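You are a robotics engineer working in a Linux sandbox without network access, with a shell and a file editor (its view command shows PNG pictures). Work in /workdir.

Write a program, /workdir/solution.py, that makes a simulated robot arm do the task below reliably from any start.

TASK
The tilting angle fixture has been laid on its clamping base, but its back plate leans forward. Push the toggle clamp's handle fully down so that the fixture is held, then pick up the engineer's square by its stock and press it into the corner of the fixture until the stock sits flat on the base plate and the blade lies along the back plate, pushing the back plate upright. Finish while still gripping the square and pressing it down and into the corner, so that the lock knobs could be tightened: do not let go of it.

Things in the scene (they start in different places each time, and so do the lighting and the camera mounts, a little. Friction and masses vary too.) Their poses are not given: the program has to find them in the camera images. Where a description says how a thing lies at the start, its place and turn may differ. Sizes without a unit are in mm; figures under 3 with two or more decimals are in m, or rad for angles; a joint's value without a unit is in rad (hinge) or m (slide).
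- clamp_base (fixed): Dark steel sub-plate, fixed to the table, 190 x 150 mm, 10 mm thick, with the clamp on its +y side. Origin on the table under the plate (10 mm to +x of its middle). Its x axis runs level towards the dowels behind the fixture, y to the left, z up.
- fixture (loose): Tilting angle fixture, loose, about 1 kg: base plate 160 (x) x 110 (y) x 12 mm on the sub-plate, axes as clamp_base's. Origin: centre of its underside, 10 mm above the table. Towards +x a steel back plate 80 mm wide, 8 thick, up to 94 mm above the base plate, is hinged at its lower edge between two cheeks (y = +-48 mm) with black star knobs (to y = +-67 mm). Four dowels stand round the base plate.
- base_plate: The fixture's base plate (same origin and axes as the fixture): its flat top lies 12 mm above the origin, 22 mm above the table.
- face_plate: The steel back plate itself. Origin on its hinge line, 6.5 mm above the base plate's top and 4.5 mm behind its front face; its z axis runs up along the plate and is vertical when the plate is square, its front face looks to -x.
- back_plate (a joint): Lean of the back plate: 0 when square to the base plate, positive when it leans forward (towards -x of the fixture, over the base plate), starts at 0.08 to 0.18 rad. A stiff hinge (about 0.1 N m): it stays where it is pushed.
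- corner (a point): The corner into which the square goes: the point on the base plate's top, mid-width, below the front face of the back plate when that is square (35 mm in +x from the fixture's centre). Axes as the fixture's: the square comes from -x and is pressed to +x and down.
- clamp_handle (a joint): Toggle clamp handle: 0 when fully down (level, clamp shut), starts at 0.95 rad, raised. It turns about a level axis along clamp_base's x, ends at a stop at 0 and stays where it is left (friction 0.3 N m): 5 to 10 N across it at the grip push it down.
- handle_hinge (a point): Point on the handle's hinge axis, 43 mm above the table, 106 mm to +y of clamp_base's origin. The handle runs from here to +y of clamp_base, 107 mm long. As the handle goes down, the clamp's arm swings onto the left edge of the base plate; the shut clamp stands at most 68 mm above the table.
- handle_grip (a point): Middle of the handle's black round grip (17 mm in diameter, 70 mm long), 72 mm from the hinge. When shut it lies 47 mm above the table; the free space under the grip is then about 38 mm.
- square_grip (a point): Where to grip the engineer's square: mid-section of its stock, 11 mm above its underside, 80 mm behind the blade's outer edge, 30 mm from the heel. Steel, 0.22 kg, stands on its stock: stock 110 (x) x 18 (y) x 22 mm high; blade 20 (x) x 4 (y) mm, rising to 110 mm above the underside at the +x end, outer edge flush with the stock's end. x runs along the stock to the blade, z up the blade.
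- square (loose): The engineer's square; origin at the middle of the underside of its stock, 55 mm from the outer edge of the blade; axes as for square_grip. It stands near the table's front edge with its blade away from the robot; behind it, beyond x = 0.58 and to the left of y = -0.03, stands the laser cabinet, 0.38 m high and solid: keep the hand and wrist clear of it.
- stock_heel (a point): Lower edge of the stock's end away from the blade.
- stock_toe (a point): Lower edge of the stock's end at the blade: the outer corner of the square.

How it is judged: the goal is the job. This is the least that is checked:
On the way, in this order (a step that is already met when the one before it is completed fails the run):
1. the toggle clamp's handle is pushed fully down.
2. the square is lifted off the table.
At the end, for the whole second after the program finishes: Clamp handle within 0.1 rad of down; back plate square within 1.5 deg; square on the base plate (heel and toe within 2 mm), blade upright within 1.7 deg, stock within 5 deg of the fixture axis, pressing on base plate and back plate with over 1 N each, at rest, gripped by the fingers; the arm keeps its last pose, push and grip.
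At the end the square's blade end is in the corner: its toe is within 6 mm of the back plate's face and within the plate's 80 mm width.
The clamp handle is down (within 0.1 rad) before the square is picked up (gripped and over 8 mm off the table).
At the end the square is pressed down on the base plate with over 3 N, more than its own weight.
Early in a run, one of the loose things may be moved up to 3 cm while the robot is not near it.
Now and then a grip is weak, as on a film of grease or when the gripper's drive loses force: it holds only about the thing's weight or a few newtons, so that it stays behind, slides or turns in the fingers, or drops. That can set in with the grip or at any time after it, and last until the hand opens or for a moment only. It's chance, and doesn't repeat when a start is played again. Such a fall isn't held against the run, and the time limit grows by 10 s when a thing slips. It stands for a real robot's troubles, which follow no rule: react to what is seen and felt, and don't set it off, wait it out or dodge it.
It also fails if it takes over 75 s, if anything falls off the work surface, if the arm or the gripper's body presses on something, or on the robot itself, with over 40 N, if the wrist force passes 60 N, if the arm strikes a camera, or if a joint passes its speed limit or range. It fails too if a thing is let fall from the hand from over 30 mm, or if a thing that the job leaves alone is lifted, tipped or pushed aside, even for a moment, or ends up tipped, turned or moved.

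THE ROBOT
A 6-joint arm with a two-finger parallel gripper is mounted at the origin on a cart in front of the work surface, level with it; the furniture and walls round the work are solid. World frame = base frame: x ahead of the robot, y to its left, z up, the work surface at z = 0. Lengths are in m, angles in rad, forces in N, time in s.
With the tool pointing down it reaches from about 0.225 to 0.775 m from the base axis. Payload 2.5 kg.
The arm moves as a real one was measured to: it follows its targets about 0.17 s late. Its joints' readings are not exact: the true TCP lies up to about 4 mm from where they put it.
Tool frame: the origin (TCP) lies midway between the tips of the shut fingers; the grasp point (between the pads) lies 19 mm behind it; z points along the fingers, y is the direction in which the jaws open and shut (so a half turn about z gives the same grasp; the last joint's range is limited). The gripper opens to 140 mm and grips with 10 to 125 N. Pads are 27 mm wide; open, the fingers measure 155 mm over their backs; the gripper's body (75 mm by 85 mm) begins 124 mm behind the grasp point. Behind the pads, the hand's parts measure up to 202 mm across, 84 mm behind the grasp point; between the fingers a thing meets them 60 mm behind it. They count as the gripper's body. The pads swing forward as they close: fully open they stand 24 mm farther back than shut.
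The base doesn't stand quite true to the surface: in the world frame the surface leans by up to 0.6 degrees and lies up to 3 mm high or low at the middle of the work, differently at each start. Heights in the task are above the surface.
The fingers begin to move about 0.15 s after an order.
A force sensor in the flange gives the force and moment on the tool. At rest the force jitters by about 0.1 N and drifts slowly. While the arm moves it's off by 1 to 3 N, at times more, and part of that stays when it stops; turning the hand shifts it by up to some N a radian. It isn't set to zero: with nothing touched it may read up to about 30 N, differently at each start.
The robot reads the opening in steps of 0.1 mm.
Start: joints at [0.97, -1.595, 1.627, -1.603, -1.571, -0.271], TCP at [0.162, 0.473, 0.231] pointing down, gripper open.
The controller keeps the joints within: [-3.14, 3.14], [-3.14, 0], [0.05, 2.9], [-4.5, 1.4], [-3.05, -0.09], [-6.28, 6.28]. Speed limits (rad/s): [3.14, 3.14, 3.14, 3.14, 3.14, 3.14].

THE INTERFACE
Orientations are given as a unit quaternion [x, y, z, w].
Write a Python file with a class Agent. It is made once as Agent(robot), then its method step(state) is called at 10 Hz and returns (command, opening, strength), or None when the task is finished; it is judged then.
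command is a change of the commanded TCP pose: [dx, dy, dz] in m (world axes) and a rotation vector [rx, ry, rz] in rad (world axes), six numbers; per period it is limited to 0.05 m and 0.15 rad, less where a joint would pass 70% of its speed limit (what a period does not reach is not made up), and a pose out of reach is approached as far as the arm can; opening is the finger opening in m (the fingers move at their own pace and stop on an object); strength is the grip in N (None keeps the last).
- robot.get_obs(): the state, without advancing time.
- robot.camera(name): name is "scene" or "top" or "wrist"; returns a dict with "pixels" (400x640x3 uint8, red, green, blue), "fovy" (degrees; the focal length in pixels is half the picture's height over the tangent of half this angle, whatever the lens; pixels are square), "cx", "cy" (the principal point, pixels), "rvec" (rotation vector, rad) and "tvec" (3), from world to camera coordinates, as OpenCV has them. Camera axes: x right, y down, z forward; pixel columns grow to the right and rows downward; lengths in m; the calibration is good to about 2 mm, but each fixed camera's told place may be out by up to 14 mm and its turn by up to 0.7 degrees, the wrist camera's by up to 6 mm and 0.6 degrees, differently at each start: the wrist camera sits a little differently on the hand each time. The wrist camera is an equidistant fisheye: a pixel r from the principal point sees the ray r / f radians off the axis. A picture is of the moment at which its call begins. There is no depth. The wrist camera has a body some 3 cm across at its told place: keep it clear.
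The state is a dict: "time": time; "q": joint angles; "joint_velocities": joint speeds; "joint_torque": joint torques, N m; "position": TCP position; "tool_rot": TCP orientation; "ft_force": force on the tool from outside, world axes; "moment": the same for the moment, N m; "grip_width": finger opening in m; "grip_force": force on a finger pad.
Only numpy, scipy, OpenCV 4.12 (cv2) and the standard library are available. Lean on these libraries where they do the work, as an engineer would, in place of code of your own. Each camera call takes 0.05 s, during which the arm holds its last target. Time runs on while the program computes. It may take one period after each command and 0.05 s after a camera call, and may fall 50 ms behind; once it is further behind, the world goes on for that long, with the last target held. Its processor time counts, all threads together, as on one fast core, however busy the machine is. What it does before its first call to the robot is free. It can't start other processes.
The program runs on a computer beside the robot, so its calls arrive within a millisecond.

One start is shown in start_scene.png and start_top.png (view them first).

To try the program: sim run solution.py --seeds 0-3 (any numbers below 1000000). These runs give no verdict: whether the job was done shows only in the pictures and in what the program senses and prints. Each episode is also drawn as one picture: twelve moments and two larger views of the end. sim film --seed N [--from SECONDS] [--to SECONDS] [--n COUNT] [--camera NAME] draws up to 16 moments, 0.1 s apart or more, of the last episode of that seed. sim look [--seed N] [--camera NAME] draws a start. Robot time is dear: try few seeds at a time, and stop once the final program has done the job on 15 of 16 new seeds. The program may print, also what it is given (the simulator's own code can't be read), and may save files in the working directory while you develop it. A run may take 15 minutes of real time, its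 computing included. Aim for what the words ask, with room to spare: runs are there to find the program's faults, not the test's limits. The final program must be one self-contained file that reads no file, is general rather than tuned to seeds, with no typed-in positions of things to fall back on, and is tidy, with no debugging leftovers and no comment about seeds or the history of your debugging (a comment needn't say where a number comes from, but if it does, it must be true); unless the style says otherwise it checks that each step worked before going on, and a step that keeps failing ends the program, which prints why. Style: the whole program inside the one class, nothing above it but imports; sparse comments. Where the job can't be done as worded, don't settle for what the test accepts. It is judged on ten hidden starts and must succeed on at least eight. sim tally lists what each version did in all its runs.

View /workdir/start_scene.png

View /workdir/start_top.png

```bash
cd /workdir; ls -la; sim --help; sim run --help; sim look --help; sim film --help; nproc; python3 -V
```

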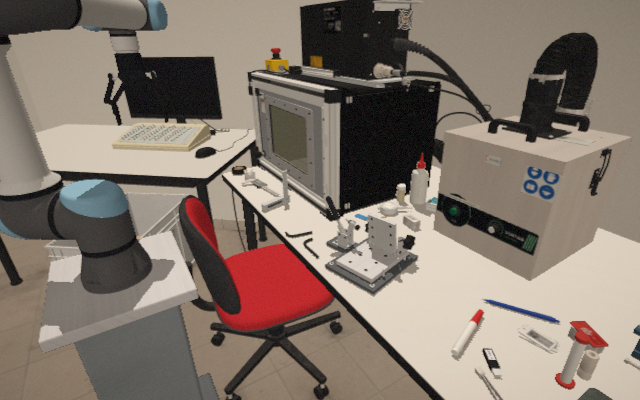

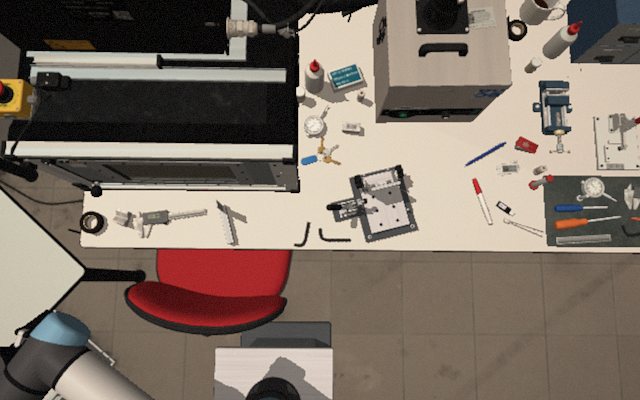

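```text
total 852
drwxr-xr-x  3 agent agent   4096 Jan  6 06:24 .
drwxr-xr-x 23 root  root    4096 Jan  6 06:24 ..
drwxr-xr-x  2 agent agent   4096 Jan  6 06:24 pics
-rw-r--r--  1 agent agent 419942 Jan  1  1970 start_scene.png
-rw-r--r--  1 agent agent 437706 Jan  1  1970 start_top.png
usage: sim [-h] {run,look,film,tally} ...

positional arguments:
  {run,look,film,tally}

options:
  -h, --help            show this help message and exit
usage: sim run [-h] [--seeds SEEDS] [--film] program

positional arguments:
  program

options:
  -h, --help     show this help message and exit
  --seeds SEEDS
  --film
usage: sim look [-h] [--seed SEED] [--camera CAMERA]

options:
  -h, --help       show this help message and exit
  --seed SEED
  --camera CAMERA
usage: sim film [-h] [--seed SEED] [--from START] [--to STOP] [--n N]
                [--camera CAMERA]

options:
  -h, --help       show this help message and exit
  --seed SEED
  --from START
  --to STOP
  --n N
  --camera CAMERA
4
Python 3.13.15
```

```bash
cd /workdir; for s in 1 2 3 4 5 6; do sim look --seed $s --camera top; done; sim look --seed 1 --camera wrist; sim look --seed 1; ls -la pics; sim tally; python3 -c "import matplotlib, PIL"; pip list 2>/dev/null
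```

```text
picture: /workdir/pics/look_1.png
picture: /workdir/pics/look_2.png
picture: /workdir/pics/look_3.png
picture: /workdir/pics/look_4.png
picture: /workdir/pics/look_5.png
picture: /workdir/pics/look_6.png
picture: /workdir/pics/look_7.png
picture: /workdir/pics/look_8.png
total 3356
drwxr-xr-x 2 agent agent   4096 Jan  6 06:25 .
drwxr-xr-x 3 agent agent   4096 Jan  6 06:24 ..
-rw-r--r-- 1 agent agent 432688 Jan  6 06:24 look_1.png
-rw-r--r-- 1 agent agent 437505 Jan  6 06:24 look_2.png
-rw-r--r-- 1 agent agent 438336 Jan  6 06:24 look_3.png
-rw-r--r-- 1 agent agent 436910 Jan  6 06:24 look_4.png
-rw-r--r-- 1 agent agent 437221 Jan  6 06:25 look_5.png
-rw-r--r-- 1 agent agent 429035 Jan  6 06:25 look_6.png
-rw-r--r-- 1 agent agent 384181 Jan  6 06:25 look_7.png
-rw-r--r-- 1 agent agent 419344 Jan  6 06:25 look_8.png
no runs yet
Traceback (most recent call last):
  File "<string>", line 1, in <module>
    import matplotlib, PIL
ModuleNotFoundError: No module named 'matplotlib'
```

```bash
cd /workdir; python3 -c "
import cv2,numpy as np
ims=[cv2.resize(cv2.imread(f'pics/look_{i}.png')[130:270,160:460],None,fx=2.6,fy=2.6,interpolation=cv2.INTER_CUBIC) for i in range(1,7)]
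cv2.imwrite('m.png',np.vstack([np.hstack(ims[i:i+2]) for i in (0,2,4)]))"
```

View /workdir/m.png

View /workdir/pics/look_7.png

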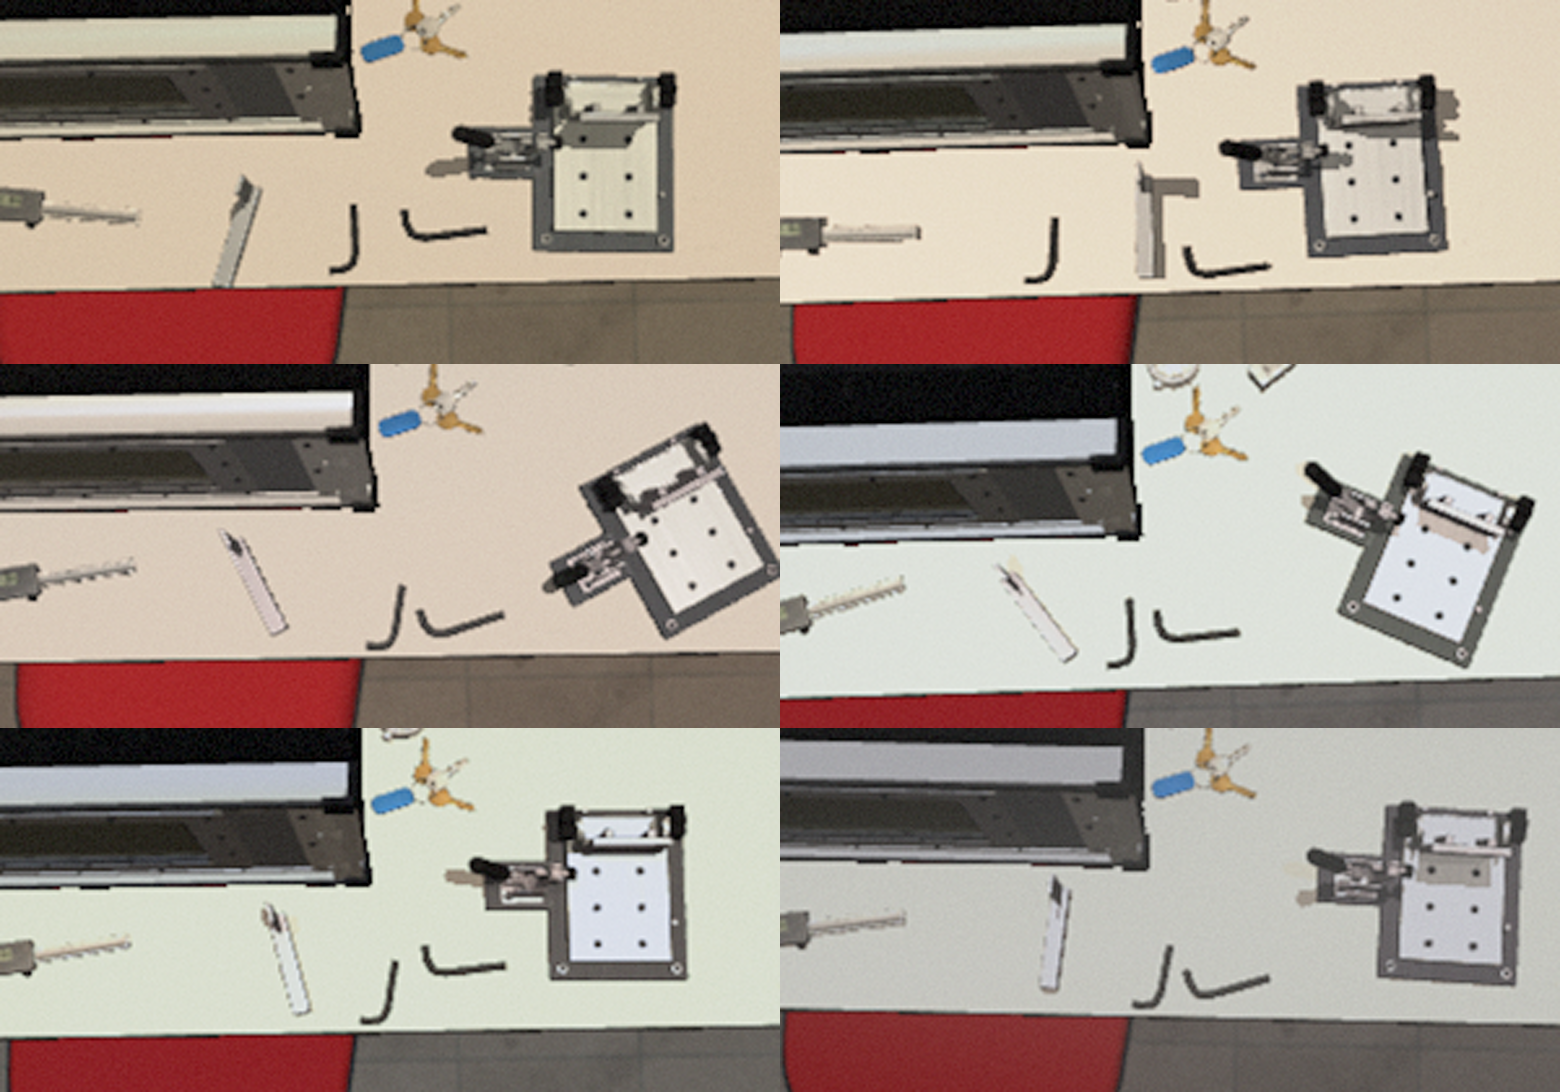

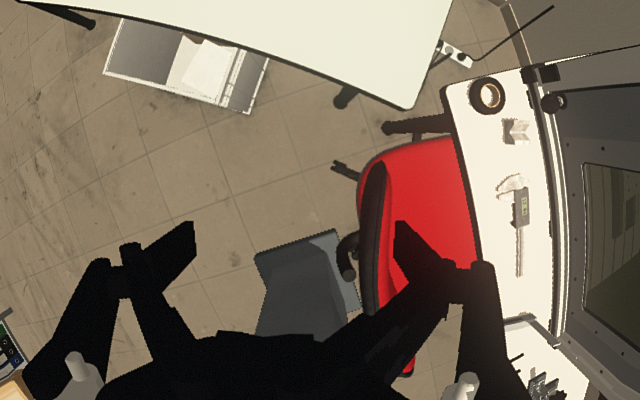

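```bash
cd /workdir; mkdir -p d; cat > probe0.py <<'E'
import numpy as np, pickle, cv2
from scipy.spatial.transform import Rotation as R
class Agent:
    def __init__(s, robot):
        s.r=robot
    def step(s, st):
        np.set_printoptions(precision=4,suppress=True)
        print(st)
        Rt=R.from_quat(st['tool_rot']).as_matrix(); print(Rt)
        for n in ('scene','top','wrist'):
            c=s.r.camera(n); Rc=cv2.Rodrigues(np.array(c['rvec'],float))[0]; p=-Rc.T@np.array(c['tvec'])
            print(n,{k:v for k,v in c.items() if k!='pixels'},p,Rc.T,sep='\n')
        print(Rt.T@(p-st['position']),Rt.T@Rc.T)
        return None
E
sim run probe0.py --seeds 1
```

```text
seed 1: ran (1.45 s)
  peaks (forces smoothed over 0.04 s; joint_speed as a share of its limit): {'wrist_N': 0.04, 'joint_speed': 0.0}
  printed:
    {'time': 0.0, 'q': array([ 0.9697, -1.5945,  1.6272, -1.6035, -1.5708, -0.2713]), 'joint_velocities': array([-0.0002,  0.0002, -0.0008,  0.0003,  0.0009,  0.0005]), 'joint_torque': array([ -0.1973, -22.4863, -23.6941,  -2.6848,   0.0152,   0.0373]), 'position': array([0.1619, 0.4731, 0.2312]), 'tool_rot': array([0.8136, 0.5814, 0.    , 0.    ]), 'ft_force': array([ 0.6745, -5.7859, -2.4319]), 'moment': array([-0.0504,  0.0283, -0.0607]), 'grip_force': 0.0, 'grip_width': 0.14003000000000002}
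    [[ 0.3239  0.9461  0.    ]
     [ 0.9461 -0.3239  0.    ]
     [ 0.      0.     -1.    ]]
    scene
    {'fovy': 58.66544942355329, 'cx': 324.129611243615, 'cy': 201.33236080250785, 'rvec': array([ 1.9733, -0.5527,  0.3281]), 'tvec': array([-0.5264,  0.1673,  0.8453])}
    [ 0.1057 -0.8581  0.5216]
    [[ 0.8577 -0.2372  0.4561]
     [-0.514  -0.3782  0.7699]
     [-0.0102 -0.8948 -0.4463]]
    top
    {'fovy': 43.53436594077712, 'cx': 318.9596086465402, 'cy': 200.9196650188189, 'rvec': array([ 2.1438, -2.1848,  0.1218]), 'tvec': array([-0.0916,  0.5115,  1.334 ])}
    [ 0.358  -0.0987  1.3826]
    [[-0.0189 -0.9936  0.1113]
     [-0.9998  0.0188 -0.0019]
     [-0.0002 -0.1113 -0.9938]]
    wrist
    {'fovy': 65.70646984690485, 'cx': 316.2513737571312, 'cy': 198.23513397555564, 'rvec': array([-2.8997,  0.4826,  0.0483]), 'tvec': array([-0.0128,  0.4635,  0.5597])}
    [0.1956 0.5328 0.454 ]
    [[ 0.9461 -0.3173 -0.065 ]
     [-0.3239 -0.9264 -0.1922]
     [ 0.0008  0.2029 -0.9792]]
    [ 0.0674  0.0125 -0.2228] [[ 0.     -0.9792 -0.2029]
     [ 1.     -0.0001  0.0008]
     [-0.0008 -0.2029  0.9792]]
1 run
```

```bash
cd /workdir; cat > probe1.py <<'E'
import numpy as np, pickle, cv2, time
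from scipy.spatial.transform import Rotation as R
class Agent:
    def __init__(s, robot):
        s.r=robot; s.g=s.run(); s.op=0.14; s.shots=[]; s.log=[]
    def step(s, st):
        s.st=st; s.log.append(st)
        c=next(s.g,None)
        if c is None:
            t=int(s.shots[0]['pixels'].sum())%100000
            pickle.dump((s.shots,s.log),open(f'/workdir/d/p1_{t}.pkl','wb')); print(t); return None
        return c,s.op,40
    def shot(s,n,tag):
        st=s.r.get_obs(); c=dict(s.r.camera(n)); c['st']=st; c['tag']=tag; c['name']=n; s.shots.append(c)
    def move(s,p,yaw,v=0.3):
        Rt=R.from_euler('z',yaw)*R.from_euler('x',np.pi)
        d=np.array(p)-s.p; w=(Rt*s.R.inv()).as_rotvec()
        n=int(max(np.linalg.norm(d)/v*15,np.linalg.norm(w)/1.2*15,3))+1
        u=np.linspace(0,1,n+1); u=u*u*(3-2*u)
        for k in np.diff(u): yield np.r_[d*k,w*k]
        s.p=np.array(p,float); s.R=Rt
        for k in range(5): yield np.zeros(6)
        print(np.round(s.st['position']-s.p,5),np.round(s.st['ft_force'],2),np.round(s.st['moment'],3),s.st['time'])
    def run(s):
        s.p=np.array(s.st['position']); s.R=R.from_quat(s.st['tool_rot'])
        s.shot('top','top'); s.shot('scene','scene')
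        yield from s.move([0.42,0.2,0.15],0); s.shot('wrist','sq1')
        yield from s.move([0.42,0.05,0.15],0); s.shot('wrist','sq2')
        yield from s.move([0.48,-0.2,0.16],0); s.shot('wrist','fx1')
        s.op=0
        yield from s.move([0.52,-0.27,0.16],0); yield from s.move([0.52,-0.27,0.16],0); s.shot('wrist','fx2')
        yield from s.move([0.45,-0.15,0.16],0.4); s.shot('wrist','fx3');s.shot('top','top2'); s.shot('scene','scene2')
E
sim run probe1.py --seeds 2-4
```

```text
seed 2: ran (10.45 s)
  peaks (forces smoothed over 0.04 s; joint_speed as a share of its limit): {'wrist_N': 1.28, 'joint_speed': 0.2}
  printed:
    [-2.e-05  2.e-05  0.e+00] [-1.91 -2.65 -8.04] [ 0.164 -0.025 -0.038] 2.6
    [0.e+00 6.e-05 0.e+00] [-1.68 -2.27 -7.39] [ 0.127 -0.031 -0.023] 3.95
    [-2.e-05  4.e-05 -1.e-05] [-1.75 -2.66 -7.78] [ 0.149 -0.044 -0.028] 5.8
    [-4.e-05  6.e-05 -1.e-05] [-1.45 -2.75 -8.14] [ 0.153 -0.045 -0.023] 6.85
    [-0. -0. -0.] [-2.04 -2.27 -8.51] [ 0.144 -0.043 -0.039] 7.75
    [ 4.e-05 -6.e-05  2.e-05] [-0.09 -3.36 -8.48] [ 0.15   0.015 -0.015] 9.0
    62897
seed 3: ran (10.45 s)
  peaks (forces smoothed over 0.04 s; joint_speed as a share of its limit): {'wrist_N': 1.29, 'joint_speed': 0.2}
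  printed:
    [-2.e-05  2.e-05  0.e+00] [ 2.35 -1.17 -0.25] [-0.01  -0.048 -0.005] 2.6
    [0.e+00 6.e-05 0.e+00] [ 2.84 -0.61 -0.27] [-0.006 -0.038 -0.004] 3.95
    [-1.e-05  5.e-05 -1.e-05] [ 3.67 -0.81 -0.03] [-0.004 -0.059 -0.001] 5.8
    [-4.e-05  6.e-05 -1.e-05] [ 2.39 -0.5   0.54] [-0.003 -0.035  0.01 ] 6.85
    [-0. -0. -0.] [ 2.64 -0.52  0.69] [-0.015 -0.048  0.011] 7.75
    [ 4.e-05 -6.e-05  2.e-05] [ 3.68 -0.94 -0.12] [-0.005 -0.058 -0.021] 9.0
    66161
seed 4: ran (10.45 s)
  peaks (forces smoothed over 0.04 s; joint_speed as a share of its limit): {'wrist_N': 1.29, 'joint_speed': 0.2}
  printed:
    [-2.e-05  2.e-05  0.e+00] [-7.76  3.7  -2.01] [ 0.113  0.185 -0.086] 2.6
    [0.e+00 6.e-05 0.e+00] [-6.73  3.59 -2.02] [ 0.112  0.188 -0.079] 3.95
    [-1.e-05  5.e-05 -1.e-05] [-6.73  2.91 -2.4 ] [ 0.122  0.169 -0.079] 5.8
    [-4.e-05  6.e-05 -1.e-05] [-6.44  2.69 -1.79] [ 0.086  0.157 -0.064] 6.85
    [-0. -0. -0.] [-6.12  2.48 -1.96] [ 0.074  0.158 -0.065] 7.75
    [ 4.e-05 -6.e-05  2.e-05] [-6.68  0.4  -2.1 ] [ 0.035  0.174 -0.069] 9.0
    8140
seed 2 drawn, picture: /workdir/pics/film_4_2.png
seed 3 drawn, picture: /workdir/pics/film_4_3.png
seed 4 drawn, picture: /workdir/pics/film_4_4.png
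3 run
```

```bash
cd /workdir; cat > mont.py <<'E'
import pickle,cv2,numpy as np,sys
sh,log=pickle.load(open(sys.argv[1],'rb'))
ims=[c['pixels'][...,::-1] for c in sh if c['name']=='wrist' or c['tag']=='scene2']
while len(ims)%2: ims.append(ims[0]*0)
cv2.imwrite(sys.argv[2],np.vstack([np.hstack(ims[i:i+2]) for i in range(0,len(ims),2)]))
E
python3 mont.py d/p1_62897.pkl m.png;python3 mont.py d/p1_8140.pkl m2.png
```

View /workdir/m.png

View /workdir/m2.png

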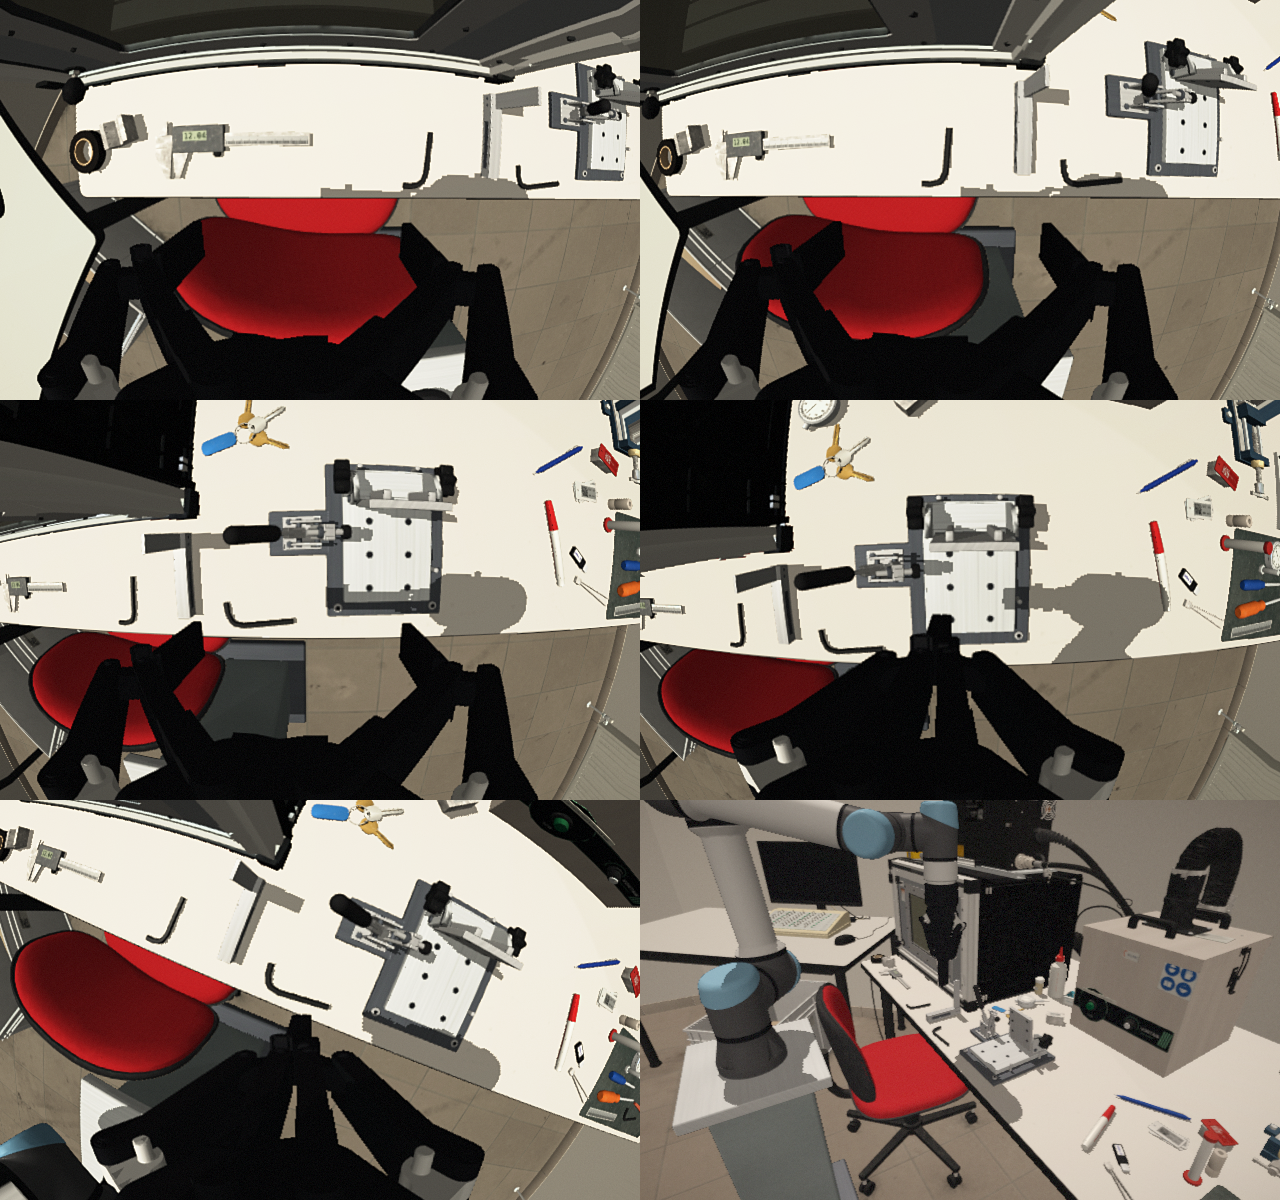

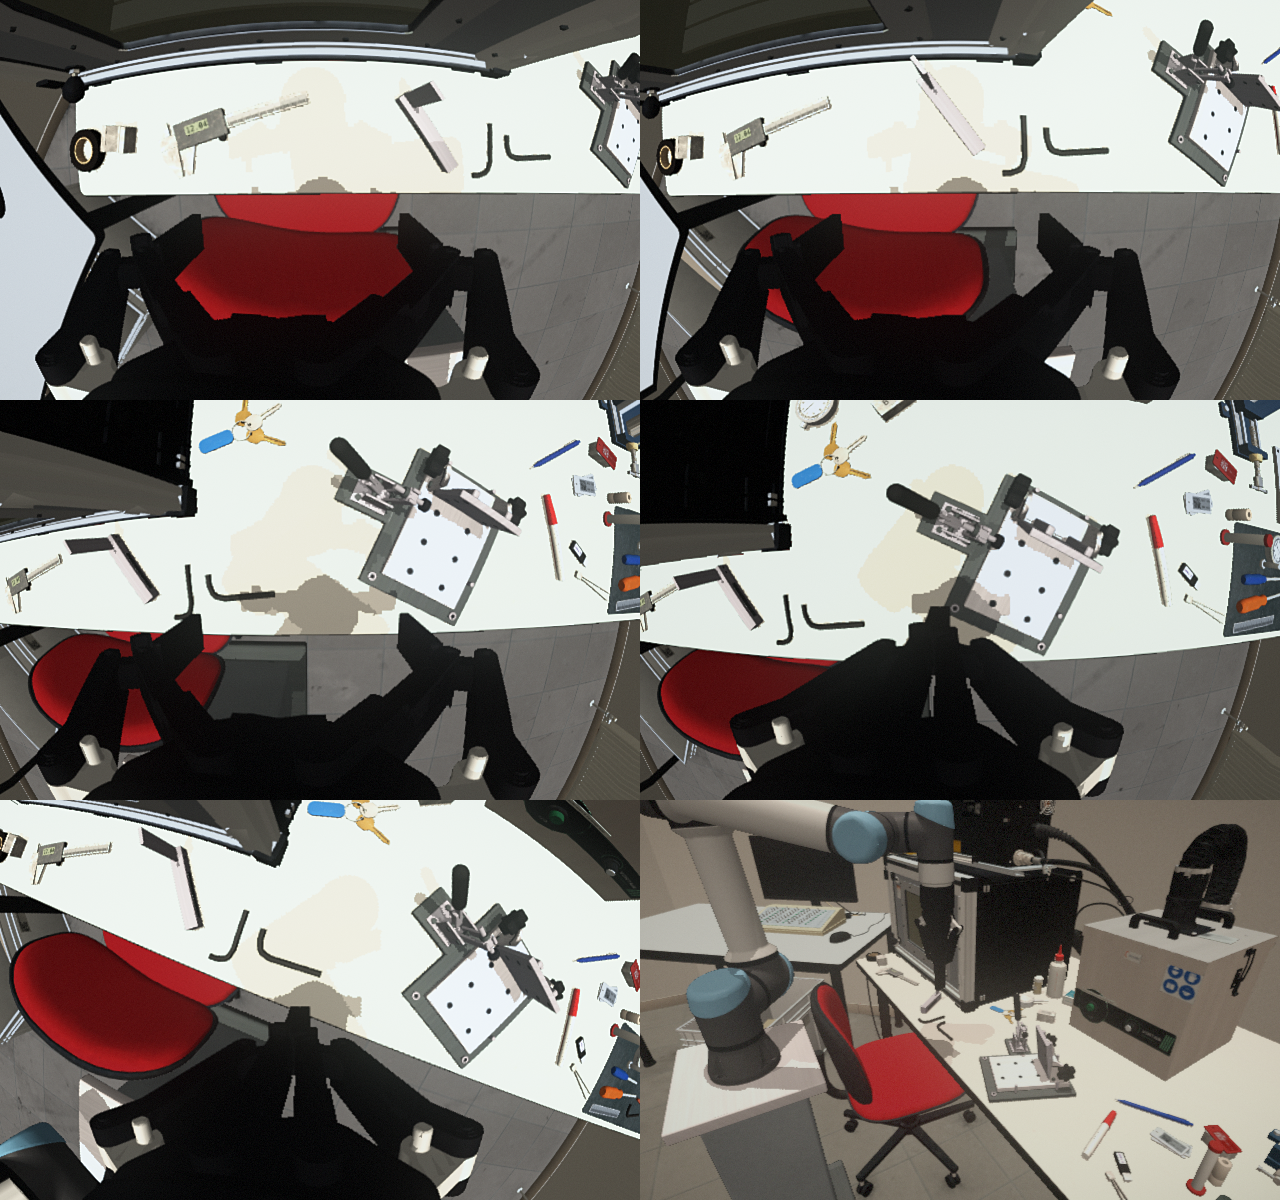

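```bash
cd /workdir; cat > lib.py <<'E'
import pickle,cv2,numpy as np,glob
from scipy.spatial.transform import Rotation as R
np.set_printoptions(precision=4,suppress=True,linewidth=150)
def cam(c):
    return cv2.Rodrigues(np.array(c['rvec'],float))[0],np.array(c['tvec'],float),200/np.tan(np.radians(c['fovy'])/2)
def proj(c,P):
    Rc,t,f=cam(c); X=P@Rc.T+t
    if c['name']=='wrist':
        r=np.hypot(X[...,0],X[...,1]); k=np.arctan2(r,X[...,2])/np.maximum(r,1e-9)
    else: k=1/X[...,2]
    return X[...,:2]*k[...,None]*f+[c['cx'],c['cy']]
def rect(c,x0,y0,yaw,z,hx,hy,res):
    a=np.arange(hx,-hx,-res); b=np.arange(hy,-hy,-res); A,B=np.meshgrid(a,b,indexing='ij')
    P=np.stack([x0+A*np.cos(yaw)-B*np.sin(yaw),y0+A*np.sin(yaw)+B*np.cos(yaw),A*0+z],-1)
    uv=proj(c,P).astype('f4'); return cv2.remap(c['pixels'],uv[...,0],uv[...,1],cv2.INTER_CUBIC)[...,::-1].copy()
def load(f):
    sh,log=pickle.load(open(f,'rb')); return {c['tag']:c for c in sh},log
E
cat > a1.py <<'E'
from lib import *
ims=[];tips=[]
for f in ['62897','66161','8140']:
    S,log=load(f'd/p1_{f}.pkl')
    for t in ('sq1','fx3'):
        c=S[t];Rc,tv,fo=cam(c);Rt=R.from_quat(c['st']['tool_rot']).as_matrix()
        print(Rt.T@(-Rc.T@tv-c['st']['position']),R.from_matrix(Rt.T@Rc.T).as_euler('ZYX',True),fo,c['cx'],c['cy'],c['st']['grip_width'])
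    c=S['fx3'];Rt=R.from_quat(c['st']['tool_rot']).as_matrix()
    P=np.array([[.0135,-.0075,0],[.0135,.0075,0],[0,0,0]])@Rt.T+c['st']['position']
    uv=proj(c,P); im=cv2.resize(c['pixels'][190:260,265:335,::-1],None,fx=7,fy=7,interpolation=0)
    im=(255*(im/255.)**.5).astype('u1')
    for u in uv: cv2.circle(im,tuple(((u-[265,190]+.5)*7).astype(int)),3,(0,0,255),-1)
    tips.append(im)
    ims.append(np.hstack([rect(S[t],.56,-.2,0,.022,.17,.25,.001) for t in ('top','fx1','fx2')]))
cv2.imwrite('m.png',np.vstack(ims));cv2.imwrite('m2.png',np.hstack(tips))
print([round(l['grip_width'],4) for l in log[55:85]])
E
python3 a1.py
```

View /workdir/m.png

View /workdir/m2.png

```text
[ 0.0674  0.0125 -0.2228] [ 89.9999   0.0441 -11.7057] 309.70691628693146 316.2513737571312 198.23513397555564 0.14003000000000002
[ 0.0674  0.0125 -0.2228] [ 89.9997   0.0445 -11.706 ] 309.70691628693146 316.2513737571312 198.23513397555564 0.0
[ 0.0674  0.0125 -0.2228] [ 89.9999   0.0441 -11.7057] 309.70691628693146 316.2513737571312 198.23513397555564 0.14003000000000002
[ 0.0674  0.0125 -0.2228] [ 89.9997   0.0441 -11.7055] 309.70691628693146 316.2513737571312 198.23513397555564 0.0
[ 0.0674  0.0125 -0.2228] [ 89.9999   0.0441 -11.7057] 309.70691628693146 316.2513737571312 198.23513397555564 0.14003000000000002
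[ 0.0674  0.0125 -0.2228] [ 89.9997   0.0441 -11.7055] 309.70691628693146 316.2513737571312 198.23513397555564 0.0
[0.14, 0.14, 0.14, 0.1301, 0.1052, 0.0802, 0.0551, 0.0301, 0.0052, 0.0, 0.0, 0.0, 0.0, 0.0, 0.0, 0.0, 0.0, 0.0, 0.0, 0.0, 0.0, 0.0, 0.0, 0.0, 0.0, 0.0, 0.0, 0.0, 0.0, 0.0]
```

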